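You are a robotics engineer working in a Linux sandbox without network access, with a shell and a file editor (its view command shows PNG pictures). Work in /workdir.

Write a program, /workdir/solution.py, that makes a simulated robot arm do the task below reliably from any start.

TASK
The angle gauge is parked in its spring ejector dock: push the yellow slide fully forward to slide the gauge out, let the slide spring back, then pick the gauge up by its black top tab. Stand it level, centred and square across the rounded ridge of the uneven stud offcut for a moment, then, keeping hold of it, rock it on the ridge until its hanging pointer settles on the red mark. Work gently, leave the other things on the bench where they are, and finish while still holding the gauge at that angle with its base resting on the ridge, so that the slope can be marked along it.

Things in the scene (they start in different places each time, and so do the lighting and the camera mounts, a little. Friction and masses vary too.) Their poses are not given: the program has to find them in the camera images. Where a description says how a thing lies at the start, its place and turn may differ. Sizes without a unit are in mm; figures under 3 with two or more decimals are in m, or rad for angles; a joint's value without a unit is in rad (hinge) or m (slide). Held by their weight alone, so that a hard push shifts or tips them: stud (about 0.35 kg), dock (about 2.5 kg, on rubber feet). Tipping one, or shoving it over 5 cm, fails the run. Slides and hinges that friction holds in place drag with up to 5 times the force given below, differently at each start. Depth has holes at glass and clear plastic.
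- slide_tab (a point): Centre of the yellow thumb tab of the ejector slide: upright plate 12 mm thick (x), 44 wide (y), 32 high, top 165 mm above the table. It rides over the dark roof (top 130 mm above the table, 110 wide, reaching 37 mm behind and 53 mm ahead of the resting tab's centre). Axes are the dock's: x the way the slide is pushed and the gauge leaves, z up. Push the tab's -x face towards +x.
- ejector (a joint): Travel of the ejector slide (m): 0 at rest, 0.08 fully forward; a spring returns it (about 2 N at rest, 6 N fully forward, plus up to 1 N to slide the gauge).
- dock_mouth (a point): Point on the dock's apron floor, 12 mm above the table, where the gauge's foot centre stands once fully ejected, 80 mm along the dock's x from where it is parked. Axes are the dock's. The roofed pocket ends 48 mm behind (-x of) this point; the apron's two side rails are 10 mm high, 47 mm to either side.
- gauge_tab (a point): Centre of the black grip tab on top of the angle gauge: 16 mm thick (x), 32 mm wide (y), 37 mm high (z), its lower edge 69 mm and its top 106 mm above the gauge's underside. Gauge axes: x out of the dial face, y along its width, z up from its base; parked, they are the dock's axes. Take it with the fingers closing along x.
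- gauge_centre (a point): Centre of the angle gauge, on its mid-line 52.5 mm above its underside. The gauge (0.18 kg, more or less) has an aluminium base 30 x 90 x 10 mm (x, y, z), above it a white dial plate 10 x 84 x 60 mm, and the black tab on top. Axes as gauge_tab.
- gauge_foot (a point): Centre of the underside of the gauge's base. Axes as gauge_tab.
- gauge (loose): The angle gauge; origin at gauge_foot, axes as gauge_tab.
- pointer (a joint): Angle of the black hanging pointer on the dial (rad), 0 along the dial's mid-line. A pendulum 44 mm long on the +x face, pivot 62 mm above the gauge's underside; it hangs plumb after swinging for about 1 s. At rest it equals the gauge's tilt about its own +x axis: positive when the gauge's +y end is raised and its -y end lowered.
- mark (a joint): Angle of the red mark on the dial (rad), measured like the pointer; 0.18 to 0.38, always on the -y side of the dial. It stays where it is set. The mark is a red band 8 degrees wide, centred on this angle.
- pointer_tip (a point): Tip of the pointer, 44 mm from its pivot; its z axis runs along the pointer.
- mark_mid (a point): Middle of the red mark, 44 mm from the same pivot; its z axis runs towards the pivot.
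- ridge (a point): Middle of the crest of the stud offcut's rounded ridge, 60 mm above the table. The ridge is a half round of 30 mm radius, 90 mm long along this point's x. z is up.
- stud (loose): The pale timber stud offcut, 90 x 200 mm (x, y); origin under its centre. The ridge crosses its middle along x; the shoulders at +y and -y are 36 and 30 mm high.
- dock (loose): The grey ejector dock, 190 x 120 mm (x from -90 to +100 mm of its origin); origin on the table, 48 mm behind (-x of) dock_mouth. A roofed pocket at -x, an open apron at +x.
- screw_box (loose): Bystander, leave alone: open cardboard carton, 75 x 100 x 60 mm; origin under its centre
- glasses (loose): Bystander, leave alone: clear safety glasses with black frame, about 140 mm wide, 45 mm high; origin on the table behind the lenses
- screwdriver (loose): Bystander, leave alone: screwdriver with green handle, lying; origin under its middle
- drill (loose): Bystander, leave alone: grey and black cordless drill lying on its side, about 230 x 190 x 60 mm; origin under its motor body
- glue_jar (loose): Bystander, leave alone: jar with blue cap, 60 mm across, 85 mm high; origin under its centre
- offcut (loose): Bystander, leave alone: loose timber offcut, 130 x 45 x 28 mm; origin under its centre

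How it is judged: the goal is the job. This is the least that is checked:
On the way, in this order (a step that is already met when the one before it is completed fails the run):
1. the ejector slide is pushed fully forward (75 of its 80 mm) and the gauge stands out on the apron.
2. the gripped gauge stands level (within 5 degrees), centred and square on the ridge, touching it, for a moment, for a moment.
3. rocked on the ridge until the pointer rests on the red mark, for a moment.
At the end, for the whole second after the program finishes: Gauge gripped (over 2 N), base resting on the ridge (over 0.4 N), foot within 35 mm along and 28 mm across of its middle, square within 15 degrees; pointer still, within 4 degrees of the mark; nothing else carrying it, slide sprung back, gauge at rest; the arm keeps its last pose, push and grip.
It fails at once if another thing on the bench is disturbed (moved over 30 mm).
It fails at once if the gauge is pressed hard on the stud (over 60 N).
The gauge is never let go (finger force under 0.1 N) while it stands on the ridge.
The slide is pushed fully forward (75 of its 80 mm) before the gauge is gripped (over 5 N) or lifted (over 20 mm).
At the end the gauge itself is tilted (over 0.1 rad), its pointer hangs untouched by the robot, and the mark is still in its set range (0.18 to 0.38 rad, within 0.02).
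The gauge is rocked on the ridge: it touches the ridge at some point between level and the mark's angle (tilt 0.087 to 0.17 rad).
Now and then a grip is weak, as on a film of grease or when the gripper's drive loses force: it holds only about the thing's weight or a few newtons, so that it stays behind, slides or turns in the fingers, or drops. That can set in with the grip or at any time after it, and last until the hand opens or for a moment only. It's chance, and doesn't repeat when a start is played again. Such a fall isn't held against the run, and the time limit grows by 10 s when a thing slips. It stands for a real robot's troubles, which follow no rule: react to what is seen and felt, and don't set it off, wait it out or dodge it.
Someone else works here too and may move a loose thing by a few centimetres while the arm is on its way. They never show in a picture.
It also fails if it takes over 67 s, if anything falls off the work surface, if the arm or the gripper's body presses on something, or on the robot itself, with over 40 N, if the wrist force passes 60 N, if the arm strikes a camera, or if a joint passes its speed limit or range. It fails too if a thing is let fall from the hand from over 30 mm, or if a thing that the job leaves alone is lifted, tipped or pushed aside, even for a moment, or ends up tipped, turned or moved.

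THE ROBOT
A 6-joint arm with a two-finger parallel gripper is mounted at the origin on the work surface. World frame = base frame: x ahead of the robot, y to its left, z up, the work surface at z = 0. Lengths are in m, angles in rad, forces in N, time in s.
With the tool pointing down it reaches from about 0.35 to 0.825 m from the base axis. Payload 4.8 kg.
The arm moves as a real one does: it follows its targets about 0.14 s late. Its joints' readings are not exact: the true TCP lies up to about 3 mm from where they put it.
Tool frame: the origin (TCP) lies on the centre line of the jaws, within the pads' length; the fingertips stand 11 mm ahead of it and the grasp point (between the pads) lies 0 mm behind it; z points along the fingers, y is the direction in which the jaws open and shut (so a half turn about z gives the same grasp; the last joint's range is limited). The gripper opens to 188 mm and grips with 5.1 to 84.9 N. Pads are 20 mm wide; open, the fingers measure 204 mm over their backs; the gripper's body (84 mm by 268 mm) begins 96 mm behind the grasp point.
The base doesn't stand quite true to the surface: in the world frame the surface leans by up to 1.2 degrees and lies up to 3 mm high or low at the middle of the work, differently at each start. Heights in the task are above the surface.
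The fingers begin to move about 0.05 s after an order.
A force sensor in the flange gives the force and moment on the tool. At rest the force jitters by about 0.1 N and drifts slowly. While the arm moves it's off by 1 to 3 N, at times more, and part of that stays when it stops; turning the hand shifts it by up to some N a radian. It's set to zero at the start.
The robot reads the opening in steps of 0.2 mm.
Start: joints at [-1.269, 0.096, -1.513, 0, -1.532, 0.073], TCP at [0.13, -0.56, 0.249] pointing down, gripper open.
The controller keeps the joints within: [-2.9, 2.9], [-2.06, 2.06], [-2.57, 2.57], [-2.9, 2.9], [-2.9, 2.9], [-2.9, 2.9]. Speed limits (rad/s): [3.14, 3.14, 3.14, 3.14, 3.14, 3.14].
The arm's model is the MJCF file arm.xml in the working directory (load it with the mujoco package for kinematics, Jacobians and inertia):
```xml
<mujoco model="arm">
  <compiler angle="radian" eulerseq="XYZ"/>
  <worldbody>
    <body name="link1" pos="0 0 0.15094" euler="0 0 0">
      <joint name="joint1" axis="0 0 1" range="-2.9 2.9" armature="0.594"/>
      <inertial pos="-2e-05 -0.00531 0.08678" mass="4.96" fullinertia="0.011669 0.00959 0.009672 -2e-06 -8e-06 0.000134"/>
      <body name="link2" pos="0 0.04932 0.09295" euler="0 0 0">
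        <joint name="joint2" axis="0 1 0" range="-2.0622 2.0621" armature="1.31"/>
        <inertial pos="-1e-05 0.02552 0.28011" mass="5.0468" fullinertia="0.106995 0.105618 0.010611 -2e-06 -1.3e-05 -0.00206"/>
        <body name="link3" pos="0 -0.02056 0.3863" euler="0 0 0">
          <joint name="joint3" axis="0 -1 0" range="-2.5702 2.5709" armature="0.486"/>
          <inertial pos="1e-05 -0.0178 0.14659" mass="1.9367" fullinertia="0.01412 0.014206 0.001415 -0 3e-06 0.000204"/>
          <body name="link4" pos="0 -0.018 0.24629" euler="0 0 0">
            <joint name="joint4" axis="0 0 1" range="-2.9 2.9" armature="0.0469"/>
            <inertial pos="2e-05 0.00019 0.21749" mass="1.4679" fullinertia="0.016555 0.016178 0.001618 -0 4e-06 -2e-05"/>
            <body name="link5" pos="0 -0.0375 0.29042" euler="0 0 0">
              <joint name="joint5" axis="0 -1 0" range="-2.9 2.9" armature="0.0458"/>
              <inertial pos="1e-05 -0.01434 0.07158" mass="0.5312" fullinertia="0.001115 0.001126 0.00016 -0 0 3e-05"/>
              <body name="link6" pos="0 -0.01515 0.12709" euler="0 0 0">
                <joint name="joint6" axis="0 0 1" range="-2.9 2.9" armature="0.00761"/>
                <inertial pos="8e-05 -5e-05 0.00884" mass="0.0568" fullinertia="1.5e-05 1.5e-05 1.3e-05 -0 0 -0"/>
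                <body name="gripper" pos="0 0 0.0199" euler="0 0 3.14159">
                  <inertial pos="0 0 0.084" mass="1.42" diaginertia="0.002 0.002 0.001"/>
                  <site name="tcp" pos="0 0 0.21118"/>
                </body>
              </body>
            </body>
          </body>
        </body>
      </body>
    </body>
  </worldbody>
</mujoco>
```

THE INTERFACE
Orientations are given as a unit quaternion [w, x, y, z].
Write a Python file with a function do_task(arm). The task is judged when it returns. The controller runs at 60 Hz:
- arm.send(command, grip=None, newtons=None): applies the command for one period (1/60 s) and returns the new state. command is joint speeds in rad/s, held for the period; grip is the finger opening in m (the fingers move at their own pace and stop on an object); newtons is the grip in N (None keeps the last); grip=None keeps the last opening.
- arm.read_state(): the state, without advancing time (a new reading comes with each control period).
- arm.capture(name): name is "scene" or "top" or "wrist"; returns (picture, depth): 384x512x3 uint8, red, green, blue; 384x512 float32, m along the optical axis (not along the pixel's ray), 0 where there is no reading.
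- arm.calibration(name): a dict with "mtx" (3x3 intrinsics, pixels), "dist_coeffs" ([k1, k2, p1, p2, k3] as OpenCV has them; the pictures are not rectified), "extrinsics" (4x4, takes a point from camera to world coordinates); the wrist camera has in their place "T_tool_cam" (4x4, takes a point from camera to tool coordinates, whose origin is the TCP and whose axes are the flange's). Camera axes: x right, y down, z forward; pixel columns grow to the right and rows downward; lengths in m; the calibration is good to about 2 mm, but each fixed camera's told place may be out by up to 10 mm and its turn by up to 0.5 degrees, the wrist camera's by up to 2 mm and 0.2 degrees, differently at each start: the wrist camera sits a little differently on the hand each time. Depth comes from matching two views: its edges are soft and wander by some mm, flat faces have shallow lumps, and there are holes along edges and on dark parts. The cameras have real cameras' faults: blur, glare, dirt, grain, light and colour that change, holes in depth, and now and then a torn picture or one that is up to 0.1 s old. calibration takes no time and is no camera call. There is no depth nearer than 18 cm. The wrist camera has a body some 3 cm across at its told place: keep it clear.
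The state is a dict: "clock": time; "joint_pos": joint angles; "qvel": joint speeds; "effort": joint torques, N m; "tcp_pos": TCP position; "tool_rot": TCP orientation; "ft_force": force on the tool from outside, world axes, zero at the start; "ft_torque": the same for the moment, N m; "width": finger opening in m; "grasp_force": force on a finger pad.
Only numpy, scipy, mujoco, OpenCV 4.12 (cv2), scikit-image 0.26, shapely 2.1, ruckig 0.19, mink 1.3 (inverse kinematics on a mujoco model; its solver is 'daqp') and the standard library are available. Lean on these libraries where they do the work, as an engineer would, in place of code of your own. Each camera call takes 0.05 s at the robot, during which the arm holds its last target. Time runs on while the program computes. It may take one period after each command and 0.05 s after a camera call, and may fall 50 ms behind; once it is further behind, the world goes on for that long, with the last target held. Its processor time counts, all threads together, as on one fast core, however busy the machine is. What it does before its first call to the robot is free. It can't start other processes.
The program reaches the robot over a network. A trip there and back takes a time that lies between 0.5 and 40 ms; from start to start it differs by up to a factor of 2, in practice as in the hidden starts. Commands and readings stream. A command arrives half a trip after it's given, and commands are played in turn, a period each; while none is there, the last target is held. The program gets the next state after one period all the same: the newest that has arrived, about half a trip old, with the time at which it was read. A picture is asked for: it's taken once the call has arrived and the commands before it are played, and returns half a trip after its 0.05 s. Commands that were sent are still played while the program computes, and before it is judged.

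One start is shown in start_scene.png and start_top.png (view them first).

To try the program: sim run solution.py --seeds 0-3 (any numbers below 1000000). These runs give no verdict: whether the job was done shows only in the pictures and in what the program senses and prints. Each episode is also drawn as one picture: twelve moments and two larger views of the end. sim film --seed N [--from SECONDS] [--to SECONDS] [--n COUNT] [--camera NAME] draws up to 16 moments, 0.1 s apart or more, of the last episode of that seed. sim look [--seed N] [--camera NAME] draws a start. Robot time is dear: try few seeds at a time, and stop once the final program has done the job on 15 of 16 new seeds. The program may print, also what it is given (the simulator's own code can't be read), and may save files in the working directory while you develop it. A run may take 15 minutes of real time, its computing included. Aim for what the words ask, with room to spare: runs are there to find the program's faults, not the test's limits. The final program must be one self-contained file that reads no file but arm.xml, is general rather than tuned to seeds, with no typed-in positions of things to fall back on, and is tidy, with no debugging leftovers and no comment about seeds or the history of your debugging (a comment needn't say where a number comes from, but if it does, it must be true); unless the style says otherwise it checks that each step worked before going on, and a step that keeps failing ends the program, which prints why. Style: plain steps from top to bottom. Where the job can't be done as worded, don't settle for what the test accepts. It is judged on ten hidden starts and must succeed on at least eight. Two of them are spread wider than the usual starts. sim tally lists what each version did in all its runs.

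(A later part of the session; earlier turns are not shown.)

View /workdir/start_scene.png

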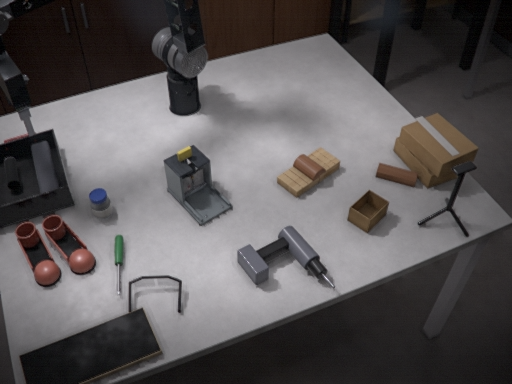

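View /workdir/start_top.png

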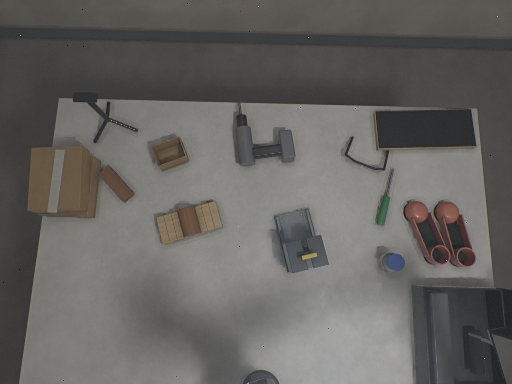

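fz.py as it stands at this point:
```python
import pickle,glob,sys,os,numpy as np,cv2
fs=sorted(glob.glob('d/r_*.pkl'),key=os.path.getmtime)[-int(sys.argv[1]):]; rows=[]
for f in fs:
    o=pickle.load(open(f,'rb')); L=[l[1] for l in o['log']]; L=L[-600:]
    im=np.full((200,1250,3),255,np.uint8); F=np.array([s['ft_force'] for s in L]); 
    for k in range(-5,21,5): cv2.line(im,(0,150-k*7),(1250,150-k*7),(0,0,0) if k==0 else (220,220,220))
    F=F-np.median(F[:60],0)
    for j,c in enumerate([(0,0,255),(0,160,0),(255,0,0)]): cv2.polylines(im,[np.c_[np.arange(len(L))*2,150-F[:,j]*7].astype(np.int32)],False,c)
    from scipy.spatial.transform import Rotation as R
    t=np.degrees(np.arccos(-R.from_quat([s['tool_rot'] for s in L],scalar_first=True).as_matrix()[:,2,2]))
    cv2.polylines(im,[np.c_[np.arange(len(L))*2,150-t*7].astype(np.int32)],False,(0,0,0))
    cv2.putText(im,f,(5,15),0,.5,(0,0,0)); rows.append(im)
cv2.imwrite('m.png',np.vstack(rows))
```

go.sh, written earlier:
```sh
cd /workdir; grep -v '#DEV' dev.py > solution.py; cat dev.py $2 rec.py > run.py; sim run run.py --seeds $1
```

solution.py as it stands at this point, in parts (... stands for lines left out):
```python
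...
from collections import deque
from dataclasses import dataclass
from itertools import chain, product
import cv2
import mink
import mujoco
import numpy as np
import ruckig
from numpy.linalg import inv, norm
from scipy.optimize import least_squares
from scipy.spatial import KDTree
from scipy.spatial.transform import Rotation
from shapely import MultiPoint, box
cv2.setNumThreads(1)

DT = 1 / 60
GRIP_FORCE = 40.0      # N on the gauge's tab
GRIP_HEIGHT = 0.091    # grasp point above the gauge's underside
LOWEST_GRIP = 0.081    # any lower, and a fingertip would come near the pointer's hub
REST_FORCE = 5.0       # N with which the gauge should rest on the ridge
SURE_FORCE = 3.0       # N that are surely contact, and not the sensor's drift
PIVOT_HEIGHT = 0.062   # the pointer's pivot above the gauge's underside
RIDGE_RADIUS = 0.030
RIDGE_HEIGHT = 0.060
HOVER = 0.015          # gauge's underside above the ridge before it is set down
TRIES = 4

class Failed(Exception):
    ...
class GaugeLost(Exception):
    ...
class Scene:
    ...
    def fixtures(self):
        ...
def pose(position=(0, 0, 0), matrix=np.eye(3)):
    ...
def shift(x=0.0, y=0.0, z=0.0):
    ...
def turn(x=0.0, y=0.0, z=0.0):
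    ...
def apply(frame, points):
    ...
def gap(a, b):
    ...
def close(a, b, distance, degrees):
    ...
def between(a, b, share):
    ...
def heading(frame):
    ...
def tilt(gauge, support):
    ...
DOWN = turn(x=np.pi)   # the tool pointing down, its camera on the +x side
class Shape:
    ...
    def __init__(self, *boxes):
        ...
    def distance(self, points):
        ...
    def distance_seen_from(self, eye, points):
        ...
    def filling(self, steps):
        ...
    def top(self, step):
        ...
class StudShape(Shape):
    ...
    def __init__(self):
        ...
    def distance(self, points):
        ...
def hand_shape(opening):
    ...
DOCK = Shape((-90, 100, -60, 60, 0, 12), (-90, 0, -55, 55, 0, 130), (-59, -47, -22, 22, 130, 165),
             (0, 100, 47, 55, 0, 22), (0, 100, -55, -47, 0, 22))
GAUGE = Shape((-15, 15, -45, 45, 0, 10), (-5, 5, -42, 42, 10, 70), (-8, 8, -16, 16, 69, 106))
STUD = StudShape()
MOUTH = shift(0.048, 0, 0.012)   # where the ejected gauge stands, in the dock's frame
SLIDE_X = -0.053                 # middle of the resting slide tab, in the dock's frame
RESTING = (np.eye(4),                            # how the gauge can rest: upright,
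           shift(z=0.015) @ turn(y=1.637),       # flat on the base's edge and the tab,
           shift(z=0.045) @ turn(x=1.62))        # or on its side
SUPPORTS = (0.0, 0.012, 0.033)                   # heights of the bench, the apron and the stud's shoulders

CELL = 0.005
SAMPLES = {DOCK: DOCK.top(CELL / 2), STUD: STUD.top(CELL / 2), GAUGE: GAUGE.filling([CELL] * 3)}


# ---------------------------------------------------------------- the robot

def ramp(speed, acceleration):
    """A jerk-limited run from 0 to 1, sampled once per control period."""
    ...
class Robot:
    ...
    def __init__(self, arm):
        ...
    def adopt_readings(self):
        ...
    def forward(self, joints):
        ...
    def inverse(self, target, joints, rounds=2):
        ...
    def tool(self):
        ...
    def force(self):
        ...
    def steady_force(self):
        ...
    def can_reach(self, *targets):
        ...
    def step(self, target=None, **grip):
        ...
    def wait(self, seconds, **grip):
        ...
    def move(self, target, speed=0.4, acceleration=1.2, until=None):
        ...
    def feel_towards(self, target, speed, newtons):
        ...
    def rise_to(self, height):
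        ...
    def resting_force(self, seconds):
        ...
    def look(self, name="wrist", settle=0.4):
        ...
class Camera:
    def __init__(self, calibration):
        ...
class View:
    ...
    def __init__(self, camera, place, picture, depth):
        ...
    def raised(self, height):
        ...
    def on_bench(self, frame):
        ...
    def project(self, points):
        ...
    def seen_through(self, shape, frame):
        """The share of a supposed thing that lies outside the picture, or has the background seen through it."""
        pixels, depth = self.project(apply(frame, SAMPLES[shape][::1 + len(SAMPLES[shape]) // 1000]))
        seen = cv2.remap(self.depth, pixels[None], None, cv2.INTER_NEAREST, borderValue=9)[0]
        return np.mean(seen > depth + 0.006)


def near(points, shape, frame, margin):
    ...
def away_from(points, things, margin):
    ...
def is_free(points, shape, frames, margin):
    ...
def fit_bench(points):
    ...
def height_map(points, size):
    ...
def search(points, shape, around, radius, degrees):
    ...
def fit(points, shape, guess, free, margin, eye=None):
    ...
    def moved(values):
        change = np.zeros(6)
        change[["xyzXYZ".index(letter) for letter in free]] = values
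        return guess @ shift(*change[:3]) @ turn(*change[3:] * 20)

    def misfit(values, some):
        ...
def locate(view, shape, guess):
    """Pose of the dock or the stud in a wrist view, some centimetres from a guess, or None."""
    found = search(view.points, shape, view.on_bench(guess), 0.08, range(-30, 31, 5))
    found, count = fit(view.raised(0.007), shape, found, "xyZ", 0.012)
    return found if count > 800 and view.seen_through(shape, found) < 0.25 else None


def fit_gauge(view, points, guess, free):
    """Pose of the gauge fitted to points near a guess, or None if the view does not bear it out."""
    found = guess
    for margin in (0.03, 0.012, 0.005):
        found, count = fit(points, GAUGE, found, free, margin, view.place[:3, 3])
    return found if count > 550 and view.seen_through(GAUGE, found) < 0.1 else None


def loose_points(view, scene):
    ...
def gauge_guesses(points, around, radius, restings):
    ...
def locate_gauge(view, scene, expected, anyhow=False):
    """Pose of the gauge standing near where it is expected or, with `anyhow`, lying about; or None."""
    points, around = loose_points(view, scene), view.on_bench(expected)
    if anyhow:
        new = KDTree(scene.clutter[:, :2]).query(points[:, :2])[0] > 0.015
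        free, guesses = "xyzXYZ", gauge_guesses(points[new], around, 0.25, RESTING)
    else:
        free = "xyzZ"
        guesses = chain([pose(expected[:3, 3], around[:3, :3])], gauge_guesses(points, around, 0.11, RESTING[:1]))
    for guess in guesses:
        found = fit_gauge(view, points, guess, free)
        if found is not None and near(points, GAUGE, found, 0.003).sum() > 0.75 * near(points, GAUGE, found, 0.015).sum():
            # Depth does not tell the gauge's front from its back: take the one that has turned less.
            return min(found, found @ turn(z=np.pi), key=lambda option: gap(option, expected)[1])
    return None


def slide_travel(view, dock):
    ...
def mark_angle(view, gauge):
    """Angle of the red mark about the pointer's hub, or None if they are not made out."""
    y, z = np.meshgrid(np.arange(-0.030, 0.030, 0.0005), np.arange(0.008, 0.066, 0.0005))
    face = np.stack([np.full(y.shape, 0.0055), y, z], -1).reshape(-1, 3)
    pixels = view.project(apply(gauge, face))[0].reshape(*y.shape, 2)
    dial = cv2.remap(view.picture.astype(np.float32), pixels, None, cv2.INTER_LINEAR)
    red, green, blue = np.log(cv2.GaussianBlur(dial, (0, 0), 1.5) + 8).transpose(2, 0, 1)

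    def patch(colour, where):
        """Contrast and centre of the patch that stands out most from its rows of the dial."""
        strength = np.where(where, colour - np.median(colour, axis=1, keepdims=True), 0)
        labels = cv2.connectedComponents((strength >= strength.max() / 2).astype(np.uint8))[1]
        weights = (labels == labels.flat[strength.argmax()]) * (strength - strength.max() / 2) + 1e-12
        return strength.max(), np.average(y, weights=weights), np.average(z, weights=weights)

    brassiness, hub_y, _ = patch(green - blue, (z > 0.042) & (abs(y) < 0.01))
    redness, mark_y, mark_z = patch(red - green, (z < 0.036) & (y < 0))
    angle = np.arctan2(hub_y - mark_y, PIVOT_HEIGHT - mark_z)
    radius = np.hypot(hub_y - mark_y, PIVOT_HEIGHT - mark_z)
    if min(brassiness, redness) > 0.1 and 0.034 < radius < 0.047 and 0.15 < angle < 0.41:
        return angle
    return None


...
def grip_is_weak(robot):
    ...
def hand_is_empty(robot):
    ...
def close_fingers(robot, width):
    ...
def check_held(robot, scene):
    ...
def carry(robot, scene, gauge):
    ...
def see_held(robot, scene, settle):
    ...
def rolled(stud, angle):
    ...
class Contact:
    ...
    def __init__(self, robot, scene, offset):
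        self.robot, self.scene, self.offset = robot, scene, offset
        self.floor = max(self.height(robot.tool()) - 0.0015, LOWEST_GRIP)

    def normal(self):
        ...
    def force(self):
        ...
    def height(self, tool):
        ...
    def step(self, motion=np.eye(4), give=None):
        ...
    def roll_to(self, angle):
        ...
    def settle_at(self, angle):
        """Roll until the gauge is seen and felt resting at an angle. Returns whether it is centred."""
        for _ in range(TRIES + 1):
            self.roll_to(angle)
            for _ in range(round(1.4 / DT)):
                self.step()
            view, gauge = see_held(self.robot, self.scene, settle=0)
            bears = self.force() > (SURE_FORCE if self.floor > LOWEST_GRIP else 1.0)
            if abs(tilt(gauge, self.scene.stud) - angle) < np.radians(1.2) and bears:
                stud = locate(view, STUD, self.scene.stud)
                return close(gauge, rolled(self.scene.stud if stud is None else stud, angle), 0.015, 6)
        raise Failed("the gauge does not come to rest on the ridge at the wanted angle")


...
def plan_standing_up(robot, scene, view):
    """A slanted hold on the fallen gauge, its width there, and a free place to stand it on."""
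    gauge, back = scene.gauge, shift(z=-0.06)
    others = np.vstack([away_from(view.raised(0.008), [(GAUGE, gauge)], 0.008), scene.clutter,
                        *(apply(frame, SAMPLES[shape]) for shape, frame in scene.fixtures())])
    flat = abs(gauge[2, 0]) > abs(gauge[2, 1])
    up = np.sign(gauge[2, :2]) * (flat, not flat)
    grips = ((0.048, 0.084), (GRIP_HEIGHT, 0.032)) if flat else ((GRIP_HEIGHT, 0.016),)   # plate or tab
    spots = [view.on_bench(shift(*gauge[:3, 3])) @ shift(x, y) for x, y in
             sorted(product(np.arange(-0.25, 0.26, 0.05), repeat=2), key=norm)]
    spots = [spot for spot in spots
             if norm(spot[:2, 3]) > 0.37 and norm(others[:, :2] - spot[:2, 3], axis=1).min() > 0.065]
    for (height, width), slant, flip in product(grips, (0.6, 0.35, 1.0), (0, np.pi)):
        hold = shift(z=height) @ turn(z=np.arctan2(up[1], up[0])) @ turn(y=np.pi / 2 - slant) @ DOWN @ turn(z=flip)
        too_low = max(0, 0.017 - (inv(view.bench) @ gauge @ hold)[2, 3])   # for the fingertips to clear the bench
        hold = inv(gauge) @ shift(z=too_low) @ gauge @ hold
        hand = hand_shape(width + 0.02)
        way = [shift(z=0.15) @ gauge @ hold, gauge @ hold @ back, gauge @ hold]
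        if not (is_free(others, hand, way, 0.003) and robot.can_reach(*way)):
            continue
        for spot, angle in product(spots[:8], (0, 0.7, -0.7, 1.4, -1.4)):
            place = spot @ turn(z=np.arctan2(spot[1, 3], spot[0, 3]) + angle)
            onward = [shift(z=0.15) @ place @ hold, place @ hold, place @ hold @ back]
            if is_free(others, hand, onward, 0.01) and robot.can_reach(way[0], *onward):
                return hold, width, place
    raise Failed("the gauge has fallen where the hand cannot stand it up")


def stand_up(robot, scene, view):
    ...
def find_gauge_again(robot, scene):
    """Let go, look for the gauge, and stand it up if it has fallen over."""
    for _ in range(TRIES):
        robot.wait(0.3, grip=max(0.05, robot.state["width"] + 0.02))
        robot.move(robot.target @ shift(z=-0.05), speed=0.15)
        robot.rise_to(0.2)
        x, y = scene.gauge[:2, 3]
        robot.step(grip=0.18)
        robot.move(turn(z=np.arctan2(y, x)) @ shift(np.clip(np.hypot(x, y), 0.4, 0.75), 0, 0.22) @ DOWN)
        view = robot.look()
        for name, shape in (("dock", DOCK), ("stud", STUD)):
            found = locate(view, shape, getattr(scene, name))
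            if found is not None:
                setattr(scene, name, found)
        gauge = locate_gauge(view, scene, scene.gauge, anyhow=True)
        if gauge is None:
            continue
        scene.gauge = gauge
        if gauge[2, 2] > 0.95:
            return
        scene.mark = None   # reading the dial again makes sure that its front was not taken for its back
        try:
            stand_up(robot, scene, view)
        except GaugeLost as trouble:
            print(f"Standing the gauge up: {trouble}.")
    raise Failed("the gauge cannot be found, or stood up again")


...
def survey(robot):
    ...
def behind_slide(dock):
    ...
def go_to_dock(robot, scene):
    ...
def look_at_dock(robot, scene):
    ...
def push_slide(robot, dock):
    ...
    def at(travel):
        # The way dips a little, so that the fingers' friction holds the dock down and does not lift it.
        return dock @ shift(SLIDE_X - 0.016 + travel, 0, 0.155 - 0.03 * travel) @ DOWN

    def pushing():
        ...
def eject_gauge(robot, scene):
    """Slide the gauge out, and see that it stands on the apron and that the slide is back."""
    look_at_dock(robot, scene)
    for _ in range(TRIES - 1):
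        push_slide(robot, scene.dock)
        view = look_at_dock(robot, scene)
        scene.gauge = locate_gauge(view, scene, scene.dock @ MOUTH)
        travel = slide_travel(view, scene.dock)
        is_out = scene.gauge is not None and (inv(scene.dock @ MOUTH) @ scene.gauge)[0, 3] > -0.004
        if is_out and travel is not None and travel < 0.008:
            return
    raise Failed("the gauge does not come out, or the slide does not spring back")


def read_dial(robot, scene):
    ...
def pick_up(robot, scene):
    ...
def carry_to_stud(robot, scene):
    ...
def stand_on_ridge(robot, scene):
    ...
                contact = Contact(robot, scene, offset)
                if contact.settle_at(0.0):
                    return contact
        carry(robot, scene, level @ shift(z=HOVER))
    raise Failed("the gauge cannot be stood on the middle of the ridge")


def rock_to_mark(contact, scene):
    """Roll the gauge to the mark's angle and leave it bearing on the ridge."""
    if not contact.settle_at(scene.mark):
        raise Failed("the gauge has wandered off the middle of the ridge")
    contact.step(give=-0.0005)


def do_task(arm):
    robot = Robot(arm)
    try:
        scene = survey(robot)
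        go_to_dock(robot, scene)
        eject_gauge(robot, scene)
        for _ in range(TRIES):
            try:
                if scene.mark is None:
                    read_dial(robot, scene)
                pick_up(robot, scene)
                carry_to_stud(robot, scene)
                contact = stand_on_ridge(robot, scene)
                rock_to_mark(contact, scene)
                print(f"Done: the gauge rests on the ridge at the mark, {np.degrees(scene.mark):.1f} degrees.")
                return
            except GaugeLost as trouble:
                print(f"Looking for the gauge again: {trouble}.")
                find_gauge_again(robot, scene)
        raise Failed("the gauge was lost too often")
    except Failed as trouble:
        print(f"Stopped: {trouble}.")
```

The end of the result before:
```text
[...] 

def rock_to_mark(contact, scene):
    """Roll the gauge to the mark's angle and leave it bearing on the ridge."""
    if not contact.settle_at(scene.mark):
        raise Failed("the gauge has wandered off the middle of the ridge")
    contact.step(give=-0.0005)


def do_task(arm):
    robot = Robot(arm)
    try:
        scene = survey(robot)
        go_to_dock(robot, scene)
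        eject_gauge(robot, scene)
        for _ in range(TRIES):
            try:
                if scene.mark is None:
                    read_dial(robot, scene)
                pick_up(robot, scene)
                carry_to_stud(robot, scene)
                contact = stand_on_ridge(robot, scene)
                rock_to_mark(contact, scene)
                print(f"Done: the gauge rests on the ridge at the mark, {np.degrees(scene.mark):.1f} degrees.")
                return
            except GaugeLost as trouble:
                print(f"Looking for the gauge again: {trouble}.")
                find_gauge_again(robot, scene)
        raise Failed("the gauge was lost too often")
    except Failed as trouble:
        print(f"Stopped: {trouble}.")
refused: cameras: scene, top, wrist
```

```bash
cd /workdir; sed -i 's/count > 550 and/count > 450 and/' dev.py; cat > chk.py <<'E'

_rock=rock_to_mark
def rock_to_mark(contact,scene):
    _rock(contact,scene); r=contact.robot; c=r.arm.calibration('scene'); cam=Camera(c)
    im=np.mean([r.arm.capture('scene')[0] for _ in range(12)],0).astype(np.float32)
    G=r.tool()@inv(scene.hold); v=View.__new__(View); v.camera=cam; v.place=cam.mount
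    u,w=v.project(apply(G,[[0,0,.045]]))[0][0].round().astype(int)
    crop=im[w-26:w+26,u-26:u+26,::-1]; crop=np.clip(crop*255/np.percentile(crop,97),0,255)
    cv2.imwrite('/workdir/d/end_%.4f.png'%cam.mount[0,3],cv2.resize(crop,None,fx=9,fy=9,interpolation=cv2.INTER_LANCZOS4))
E
sh go.sh 11-14 chk.py | grep -v '^       \(share\|slide\|gauge\|locate\)'; python fz.py 4; mv m.png f.png; python -c "
import cv2,glob,numpy as np,os
cv2.imwrite('m.png',np.hstack([cv2.imread(f) for f in sorted(glob.glob('d/end_*.png'))]))"
```

View /workdir/m.png

View /workdir/f.png

```text
seed 11: ran (34.93 s, 0.96 s of it while the program computed)
  peaks (forces smoothed over 0.04 s; joint_speed as a share of its limit): {'wrist_N': 14.1, 'joint_speed': 0.53}
  printed:
    [ WARN:0@47.476] global loadsave.cpp:1063 imwrite_ Unsupported depth image for selected encoder is fallbacked to CV_8U.
    survey [ 0.545 -0.215 -0.002] 0.0 [ 0.43   0.24  -0.006] -0.31 0.1600877192982456 0.10520833333333333
    push 6.7 True [0.083 0.    0.003] [0.083 0.001 0.002]
    out [-1.182  1.037  0.231]
       mark [ 0.458  0.213 -0.931 -8.027 38.344  0.186]
       mark [ 0.468  0.194 -0.418 -7.751 39.26   0.188]
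       mark [ 0.462  0.24  -0.278 -7.488 39.237  0.185]
    touch [ 0.293  0.106 -0.107] 24.75
    rock 0.000 0.001 F 5.8 h 0.0900 floor 0.0885 [ 0.146  0.311 -0.178] 39.9 26.6167
    rock 0.186 0.185 F 11.5 h 0.0892 floor 0.0885 [ 0.224  0.625 -0.822] 39.9 31.8417
    end 18.22016075617246
    Done: the gauge rests on the ridge at the mark, 10.7 degrees.
    saved 0.3530_0.0225
seed 12: ran (35.05 s, 0.88 s of it while the program computed)
  peaks (forces smoothed over 0.04 s; joint_speed as a share of its limit): {'wrist_N': 12.45, 'joint_speed': 0.51}
  printed:
    [ WARN:0@49.332] global loadsave.cpp:1063 imwrite_ Unsupported depth image for selected encoder is fallbacked to CV_8U.
    survey [ 0.59  -0.11  -0.004] -0.17 [ 0.545  0.29  -0.007] -0.31 0.17105263157894737 0.15833333333333333
    push 6.7 True [ 0.081 -0.     0.002] [ 0.081 -0.     0.002]
    out [-1.416  2.319  0.357]
       mark [ 0.456  0.57   0.548 -8.439 40.145  0.226]
       mark [ 0.474  0.591  0.609 -8.476 39.907  0.23 ]
       mark [ 0.456  0.607  0.319 -8.718 40.046  0.228]
    touch [0.061 0.977 0.103] 24.375
    rock 0.000 0.005 F 9.9 h 0.0904 floor 0.0890 [0.049 1.231 0.064] 39.9 26.3083
    rock 0.228 0.217 F 10.1 h 0.0900 floor 0.0890 [-0.176  0.945 -0.414] 39.9 31.95
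    end 13.363661310910551
    Done: the gauge rests on the ridge at the mark, 13.0 degrees.
    saved 0.3592_0.0415
seed 13: ran (36.44 s, 1.01 s of it while the program computed)
  peaks (forces smoothed over 0.04 s; joint_speed as a share of its limit): {'wrist_N': 14.02, 'joint_speed': 0.51}; upsets: ['stud was moved 32 mm at 21.2 s']
  printed:
    [ WARN:0@50.248] global loadsave.cpp:1063 imwrite_ Unsupported depth image for selected encoder is fallbacked to CV_8U.
    survey [ 0.565 -0.125  0.007] -0.17 [0.515 0.24  0.01 ] -0.31 0.18640350877192982 0.12395833333333334
    push 6.5 True [ 0.081 -0.     0.002] [0.081 0.002 0.002]
    out [-1.627  1.268  0.295]
       mark [ 0.483  0.503  0.19  -9.993 39.665  0.26 ]
       mark [  0.495   0.512   0.072 -10.102  39.732   0.259]
       mark [ 0.486  0.498  0.451 -9.697 39.709  0.258]
    touch [ 1.246 -1.125 -0.147] 25.4583
    rock 0.000 -0.001 F 7.6 h 0.0903 floor 0.0889 [ 1.16  -0.907 -0.186] 40.0 27.325
    rock 0.259 0.256 F 9.6 h 0.0899 floor 0.0889 [ 1.033 -1.001 -0.496] 40.0 33.3833
    end 14.319952482284966
    Done: the gauge rests on the ridge at the mark, 14.8 degrees.
    saved 0.4069_0.0142
seed 14: ran (35.53 s, 0.68 s of it while the program computed)
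  peaks (forces smoothed over 0.04 s; joint_speed as a share of its limit): {'wrist_N': 12.73, 'joint_speed': 0.55}
  printed:
    [ WARN:0@47.227] global loadsave.cpp:1063 imwrite_ Unsupported depth image for selected encoder is fallbacked to CV_8U.
    survey [ 0.585 -0.23   0.003] 0.17 [ 0.6    0.23  -0.002] 0.21 0.14583333333333334 0.11354166666666667
    push 7.0 True [0.084 0.    0.003] [0.082 0.001 0.002]
    out [-0.874  1.419  0.889]
       mark [  0.461   0.601   0.508 -12.373  40.621   0.323]
       mark [  0.46    0.593   0.388 -12.459  40.668   0.321]
       mark [  0.449   0.54   -0.592 -13.514  40.654   0.323]
    touch [ 0.265 -0.215  1.161] 23.85
    rock 0.000 0.002 F 6.2 h 0.0910 floor 0.0896 [0.06  0.021 1.194] 39.7 25.7167
    rock 0.323 0.319 F 4.3 h 0.0892 floor 0.0896 [ 0.423 -0.566 -0.736] 39.7 32.425
    end 4.262681446428258
    Done: the gauge rests on the ridge at the mark, 18.5 degrees.
    saved 0.3771_0.0349
seed 11 drawn, picture: /workdir/pics/film_33_11.png
seed 12 drawn, picture: /workdir/pics/film_33_12.png
seed 13 drawn, picture: /workdir/pics/film_33_13.png
seed 14 drawn, picture: /workdir/pics/film_33_14.png
4 run
```

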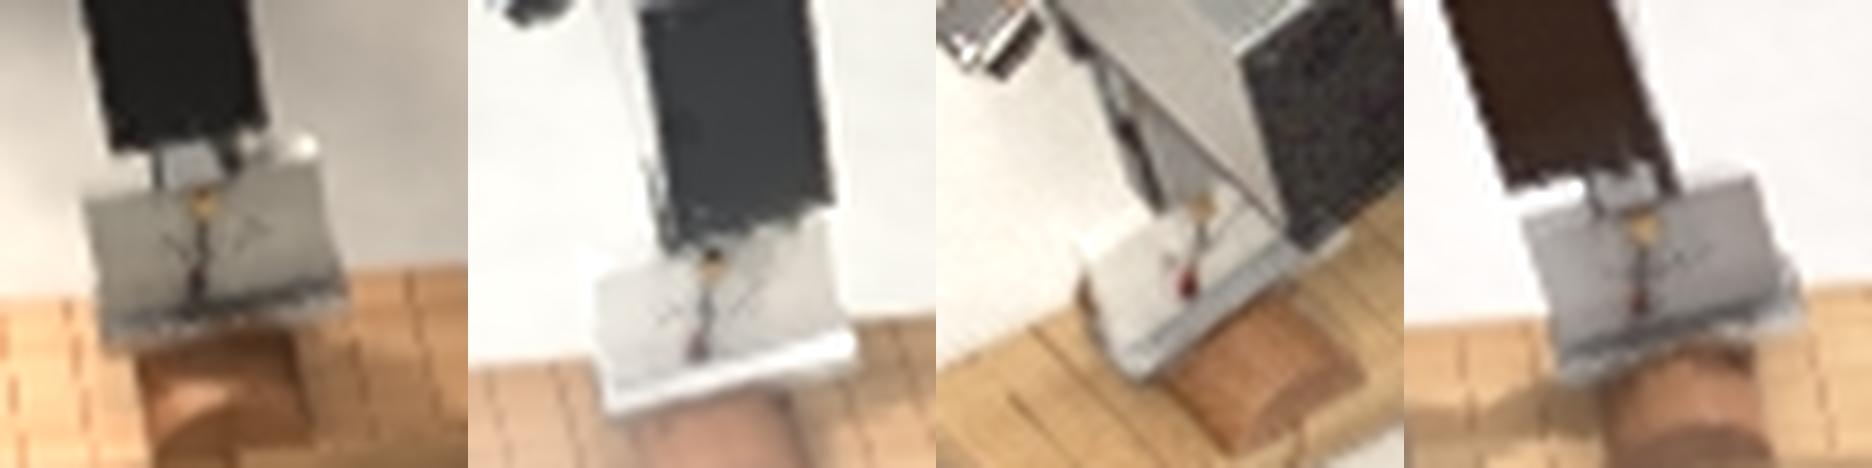

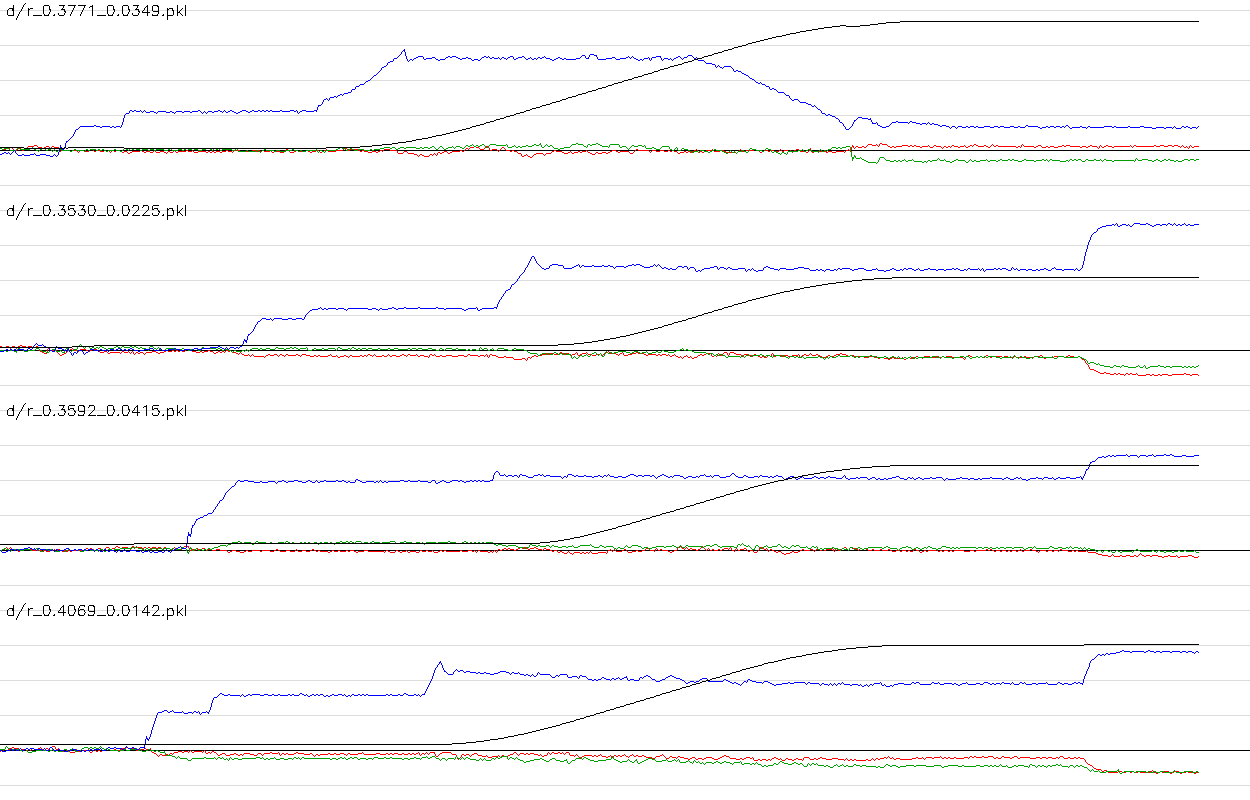

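```bash
cd /workdir; python - <<'E'
s=open('dev.py').read()
def rep(a,b):
    global s
    assert a in s,a
    s=s.replace(a,b)
def block(a,b,new):
    global s
    i=s.index(a); j=s.index(b,i) if b else len(s); s=s[:i]+new+s[j:]
rep("SURE_FORCE = 3.0 ","SURE_FORCE = 3.5 ")
rep("self.height(robot.tool()) - 0.0015","self.height(robot.tool()) - 0.0025")
rep("min(brassiness, redness) > 0.1 ","min(brassiness, redness) > 0.08 ")
rep('''    contact.step(give=-0.0005)
''','''    if contact.force() < REST_FORCE + 3:
        contact.step(give=-0.0004)   # aiming a little into the ridge keeps a light contact from fading
    robot.wait(0.4)
    check_held(robot, scene)
    angle = tilt(robot.tool() @ inv(scene.hold), scene.stud)
    print(f"Done: the gauge rests on the ridge with {contact.force():.0f} N, tilted by "
          f"{np.degrees(angle):.1f} degrees; the mark is at {np.degrees(scene.mark):.1f}.")
''')
rep("def rock_to_mark(contact, scene):","def rock_to_mark(robot, scene, contact):")
block("                rock_to_mark(contact, scene)","                return\n            except","                rock_to_mark(robot, scene, contact)\n")
rep('''def fit_gauge(view''','''def relocate(view, shape, known):
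    """The pose at which the dock or the stud is seen now, or the known one if it is not in view."""
    found = locate(view, shape, known)
    return known if found is None else found


def fit_gauge(view''')
rep('''                stud = locate(view, STUD, self.scene.stud)
                return close(gauge, rolled(self.scene.stud if stud is None else stud, angle), 0.015, 6)''',
'''                return close(gauge, rolled(relocate(view, STUD, self.scene.stud), angle), 0.015, 6)''')
block('        for name, shape in (("dock"',"        gauge = locate_gauge","        scene.dock, scene.stud = relocate(view, DOCK, scene.dock), relocate(view, STUD, scene.stud)\n")
rep("CELL = 0.005\n","CELL = 0.005   # side of a height map's cell\n")
rep('''        return dock @ shift(SLIDE_X - 0.016''','''        # At rest the TCP is half the tab's thickness and half a pad's width (16 mm) behind the tab's middle.
        return dock @ shift(SLIDE_X - 0.016''')
rep('''# The way dips a little, so that the fingers' friction holds the dock down and does not lift it.
        # At rest the TCP is half the tab's thickness and half a pad's width (16 mm) behind the tab's middle.''',
'''# The TCP stays half the tab's thickness and half a pad's width (16 mm) behind the tab's middle.
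        # The way dips a little, so that the fingers' friction holds the dock down and does not lift it.''')
rep('''        """The share of a supposed thing that lies outside the picture, or has the background seen through it."""''','''        """The share of a supposed thing that is out of the picture or has the background seen through it."""''')
rep("        for (height, width)","        for (height, width)") if False else None
rep("    for (height, width), slant, flip in product(grips, (0.6, 0.35, 1.0), (0, np.pi)):\n        hold = shift(z=height) @ turn(z=np.arctan2(up[1], up[0])) @ turn(y=np.pi / 2 - slant) @ DOWN @ turn(z=flip)",
    "    for (height, width), slant, flip in product(grips, (0.6, 0.35, 1.0), (0, np.pi)):\n        hold = (shift(z=height) @ turn(z=np.arctan2(up[1], up[0])) @ turn(y=np.pi / 2 - slant)\n                @ DOWN @ turn(z=flip))")
rep('''        if found is not None and near(points, GAUGE, found, 0.003).sum() > 0.75 * near(points, GAUGE, found, 0.015).sum():
''','''        if found is None:
            continue
        on_it, about_it = (near(points, GAUGE, found, margin).sum() for margin in (0.003, 0.015))
        if on_it > 0.75 * about_it:
''')
rep("turn(*change[3:] * 20)","turn(*change[3:] / 0.05)   # turns count by their arc at 50 mm")
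open('dev.py','w').write(s)
E
grep -v '#DEV' dev.py > solution.py; sed -n 366,585p solution.py; awk 'length>118' solution.py; sim run solution.py --seeds 100-103
```

```text

    Heights are given by their square root, so that low parts such as the dock's apron count too.
    """
    cells = np.round(points[:, :2] / CELL).astype(int) + size
    inside = ((cells >= 0) & (cells <= 2 * size)).all(1)
    heights = np.zeros((2 * size + 1, 2 * size + 1), np.float32)
    np.maximum.at(heights, tuple(cells[inside].T), points[inside, 2].astype(np.float32) - 0.004)
    return np.sqrt(heights)


def search(points, shape, around, radius, degrees):
    """Coarse pose of a thing on the bench: the best match of its height map near a pose."""
    half = 28   # cells from the template's middle to its edge
    size = round(radius / CELL) + half
    heights = height_map(apply(inv(around), points), size)
    template = height_map(SAMPLES[shape], half)
    matches = []
    for angle in degrees:
        model = cv2.warpAffine(template, cv2.getRotationMatrix2D((half, half), angle, 1), template.shape)
        window = cv2.dilate((model > 0.03).astype(np.float32), np.ones((7, 7)))
        error = (cv2.matchTemplate(heights ** 2, window, cv2.TM_CCORR) + (model ** 2).sum()
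                 - 2 * cv2.matchTemplate(heights, model, cv2.TM_CCORR))
        cell = np.array(np.unravel_index(error.argmin(), error.shape))
        matches.append((error.min(), *((cell + half - size) * CELL), angle))
    _, x, y, angle = min(matches)
    return around @ shift(x, y) @ turn(z=np.radians(angle))


def fit(points, shape, guess, free, margin, eye=None):
    """Refine a pose to the points within a margin of it. `free` picks from x y z and turns X Y Z.

    Given the camera's place as `eye`, only faces turned to it count, which a thin thing needs.
    Returns the pose and the number of points that lie on the thing's surface there.
    """
    points = points[near(points, shape, guess, margin)]
    if len(points) < 50:
        return guess, 0

    def moved(values):
        change = np.zeros(6)
        change[["xyzXYZ".index(letter) for letter in free]] = values
        return guess @ shift(*change[:3]) @ turn(*change[3:] / 0.05)   # turns count by their arc at 50 mm

    def misfit(values, some):
        back = inv(moved(values))
        if eye is None:
            return shape.distance(apply(back, some))
        return shape.distance_seen_from(apply(back, eye), apply(back, some))

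    values = np.zeros(len(free))
    for scale in (0.004, 0.001):
        values = least_squares(misfit, values, args=(points[::1 + len(points) // 1000],), loss="cauchy",
                               f_scale=scale, x_scale=0.005, ftol=1e-4, max_nfev=40).x
    return moved(values), (abs(misfit(values, points)) < 0.002).sum()


def locate(view, shape, guess):
    """Pose of the dock or the stud in a wrist view, some centimetres from a guess, or None."""
    found = search(view.points, shape, view.on_bench(guess), 0.08, range(-30, 31, 5))
    found, count = fit(view.raised(0.007), shape, found, "xyZ", 0.012)
    return found if count > 800 and view.seen_through(shape, found) < 0.25 else None


def relocate(view, shape, known):
    """The pose at which the dock or the stud is seen now, or the known one if it is not in view."""
    found = locate(view, shape, known)
    return known if found is None else found


def fit_gauge(view, points, guess, free):
    """Pose of the gauge fitted to points near a guess, or None if the view does not bear it out."""
    found = guess
    for margin in (0.03, 0.012, 0.005):
        found, count = fit(points, GAUGE, found, free, margin, view.place[:3, 3])
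    return found if count > 450 and view.seen_through(GAUGE, found) < 0.1 else None


def loose_points(view, scene):
    """The points that are neither bench, dock nor stud."""
    return away_from(view.raised(0.005), scene.fixtures(), 0.005)


def gauge_guesses(points, around, radius, restings):
    """Poses in which the gauge might explain a lump of the points, the nearest lump first."""
    size = round(radius / CELL)
    points = apply(inv(around), points)
    points = points[abs(points[:, :2]).max(1) < radius]
    labels = cv2.connectedComponents((height_map(points, size) > 0).astype(np.uint8))[1]
    labels = labels[tuple(np.round(points[:, :2] / CELL).astype(int).T + size)]
    lumps = [points[labels == label] for label in np.flatnonzero(np.bincount(labels) > 400)]
    lumps = [lump[::len(lump) // 100] for lump in lumps]
    for lump, resting in product(sorted(lumps, key=lambda lump: norm(lump.mean(0)[:2]))[:4], restings):
        middle = apply(resting, SAMPLES[GAUGE]).mean(0)
        options = [shift(*lump.mean(0)[:2], support) @ turn(z=angle) @ shift(*-middle[:2]) @ resting
                   for angle, support in product(np.radians(range(0, 360, 15)), SUPPORTS)]
        options.sort(key=lambda option: abs(GAUGE.distance(apply(inv(option), lump))).mean())
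        yield from (around @ option for option in options[:3])


def locate_gauge(view, scene, expected, anyhow=False):
    """Pose of the gauge standing near where it is expected or, with `anyhow`, lying about; or None."""
    points, around = loose_points(view, scene), view.on_bench(expected)
    if anyhow:
        new = KDTree(scene.clutter[:, :2]).query(points[:, :2])[0] > 0.015
        free, guesses = "xyzXYZ", gauge_guesses(points[new], around, 0.25, RESTING)
    else:
        free = "xyzZ"
        guesses = chain([pose(expected[:3, 3], around[:3, :3])], gauge_guesses(points, around, 0.11, RESTING[:1]))
    for guess in guesses:
        found = fit_gauge(view, points, guess, free)
        if found is None:
            continue
        on_it, about_it = (near(points, GAUGE, found, margin).sum() for margin in (0.003, 0.015))
        if on_it > 0.75 * about_it:
            # Depth does not tell the gauge's front from its back: take the one that has turned less.
            return min(found, found @ turn(z=np.pi), key=lambda option: gap(option, expected)[1])
    return None


def slide_travel(view, dock):
    """How far the yellow tab stands ahead of its resting place, or None if it is not seen."""
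    local = apply(inv(dock), view.points)
    top = local[(abs(local[:, 2] - 0.165) < 0.006) & (abs(local[:, 1]) < 0.025) & (abs(local[:, 0]) < 0.08)]
    return np.median(top[:, 0]) - SLIDE_X if len(top) > 30 else None


def mark_angle(view, gauge):
    """Angle of the red mark about the pointer's hub, or None if they are not made out."""
    y, z = np.meshgrid(np.arange(-0.030, 0.030, 0.0005), np.arange(0.008, 0.066, 0.0005))
    face = np.stack([np.full(y.shape, 0.0055), y, z], -1).reshape(-1, 3)
    pixels = view.project(apply(gauge, face))[0].reshape(*y.shape, 2)
    dial = cv2.remap(view.picture.astype(np.float32), pixels, None, cv2.INTER_LINEAR)
    red, green, blue = np.log(cv2.GaussianBlur(dial, (0, 0), 1.5) + 8).transpose(2, 0, 1)

    def patch(colour, where):
        """Contrast and centre of the patch that stands out most from its rows of the dial."""
        strength = np.where(where, colour - np.median(colour, axis=1, keepdims=True), 0)
        labels = cv2.connectedComponents((strength >= strength.max() / 2).astype(np.uint8))[1]
        weights = (labels == labels.flat[strength.argmax()]) * (strength - strength.max() / 2) + 1e-12
        return strength.max(), np.average(y, weights=weights), np.average(z, weights=weights)

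    brassiness, hub_y, _ = patch(green - blue, (z > 0.042) & (abs(y) < 0.01))
    redness, mark_y, mark_z = patch(red - green, (z < 0.036) & (y < 0))
    angle = np.arctan2(hub_y - mark_y, PIVOT_HEIGHT - mark_z)
    radius = np.hypot(hub_y - mark_y, PIVOT_HEIGHT - mark_z)
    if min(brassiness, redness) > 0.08 and 0.034 < radius < 0.047 and 0.15 < angle < 0.41:
        return angle
    return None


# ---------------------------------------------------------------- holding the gauge

def grip_is_weak(robot):
    return robot.state["grasp_force"] < 0.93 * GRIP_FORCE


def hand_is_empty(robot):
    return robot.state["width"] < 0.010


def close_fingers(robot, width):
    """Grip the gauge where it is as wide as given; open and grip again if the grip feels weak."""
    robot.wait(0.15)
    for _ in range(TRIES - 1):
        robot.wait(0.55, grip=0.0, newtons=GRIP_FORCE)
        if abs(robot.state["width"] - width) > 0.003:
            break
        if not grip_is_weak(robot):
            return
        print("The grip feels weak: gripping again.")
        robot.wait(0.4, grip=width + 0.02)
    raise GaugeLost("the fingers did not close firmly on the gauge")


def check_held(robot, scene):
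    if hand_is_empty(robot):
        scene.gauge = robot.tool() @ inv(scene.hold)
        raise GaugeLost("the gauge has left the fingers")


def carry(robot, scene, gauge):
    robot.move(gauge @ scene.hold, speed=0.35, acceleration=0.9, until=lambda: hand_is_empty(robot))
    check_held(robot, scene)


def see_held(robot, scene, settle):
    """See how the gauge sits in the fingers now. Returns the view without it, and its pose."""
    for swung in (0, 0.3, -0.3, 0, 0.6, -0.6):
        view = robot.look(settle=settle)
        check_held(robot, scene)
        gauge = fit_gauge(view, loose_points(view, scene), robot.tool() @ turn(y=swung) @ inv(scene.hold), "xyzX")
        if gauge is not None:
            scene.hold = inv(gauge) @ robot.tool()
            view.points = away_from(view.points, [(GAUGE, gauge)], 0.008)
            return view, gauge
        settle = 0.05
    raise Failed("the gauge cannot be made out in the fingers")


def rolled(stud, angle):
    """Pose of a gauge that has rolled by an angle from standing level on the middle of the ridge."""
    axis = stud @ shift(z=RIDGE_HEIGHT - RIDGE_RADIUS)
    return axis @ turn(x=angle) @ shift(0, RIDGE_RADIUS * angle, RIDGE_RADIUS)


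class Contact:
    """Keeps the held gauge resting on the ridge, and rolls it there."""

    def __init__(self, robot, scene, offset):
        self.robot, self.scene, self.offset = robot, scene, offset
        self.floor = max(self.height(robot.tool()) - 0.0025, LOWEST_GRIP)

    def normal(self):
        return (self.robot.target @ inv(self.scene.hold))[:3, 2]

    def force(self):
        return (self.robot.force() - self.offset) @ self.normal()

    def height(self, tool):
        """Height of the grasp point above the ridge, along the gauge's z axis."""
seed 100: ran (35.12 s, 0.82 s of it while the program computed)
  peaks (forces smoothed over 0.04 s; joint_speed as a share of its limit): {'wrist_N': 12.27, 'joint_speed': 0.51}
  printed:
    Done: the gauge rests on the ridge with 5 N, tilted by 17.1 degrees; the mark is at 17.2.
seed 101: ran (33.36 s, 0.67 s of it while the program computed)
  peaks (forces smoothed over 0.04 s; joint_speed as a share of its limit): {'wrist_N': 15.83, 'joint_speed': 0.53}
  printed:
    Done: the gauge rests on the ridge with 11 N, tilted by 15.1 degrees; the mark is at 15.1.
seed 102: ran (35.71 s, 0.8 s of it while the program computed)
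  peaks (forces smoothed over 0.04 s; joint_speed as a share of its limit): {'wrist_N': 12.0, 'joint_speed': 0.53}; upsets: ['stud was moved 26 mm at 21.5 s']
  printed:
    Done: the gauge rests on the ridge with 7 N, tilted by 15.8 degrees; the mark is at 16.1.
seed 103: ran (35.43 s, 0.71 s of it while the program computed)
  peaks (forces smoothed over 0.04 s; joint_speed as a share of its limit): {'wrist_N': 16.12, 'joint_speed': 0.52}; upsets: ['stud was moved 18 mm at 2.2 s']
  printed:
    Done: the gauge rests on the ridge with 11 N, tilted by 18.0 degrees; the mark is at 17.6.
seed 100 drawn, picture: /workdir/pics/film_37_100.png
seed 101 drawn, picture: /workdir/pics/film_37_101.png
seed 102 drawn, picture: /workdir/pics/film_37_102.png
seed 103 drawn, picture: /workdir/pics/film_37_103.png
4 run
```

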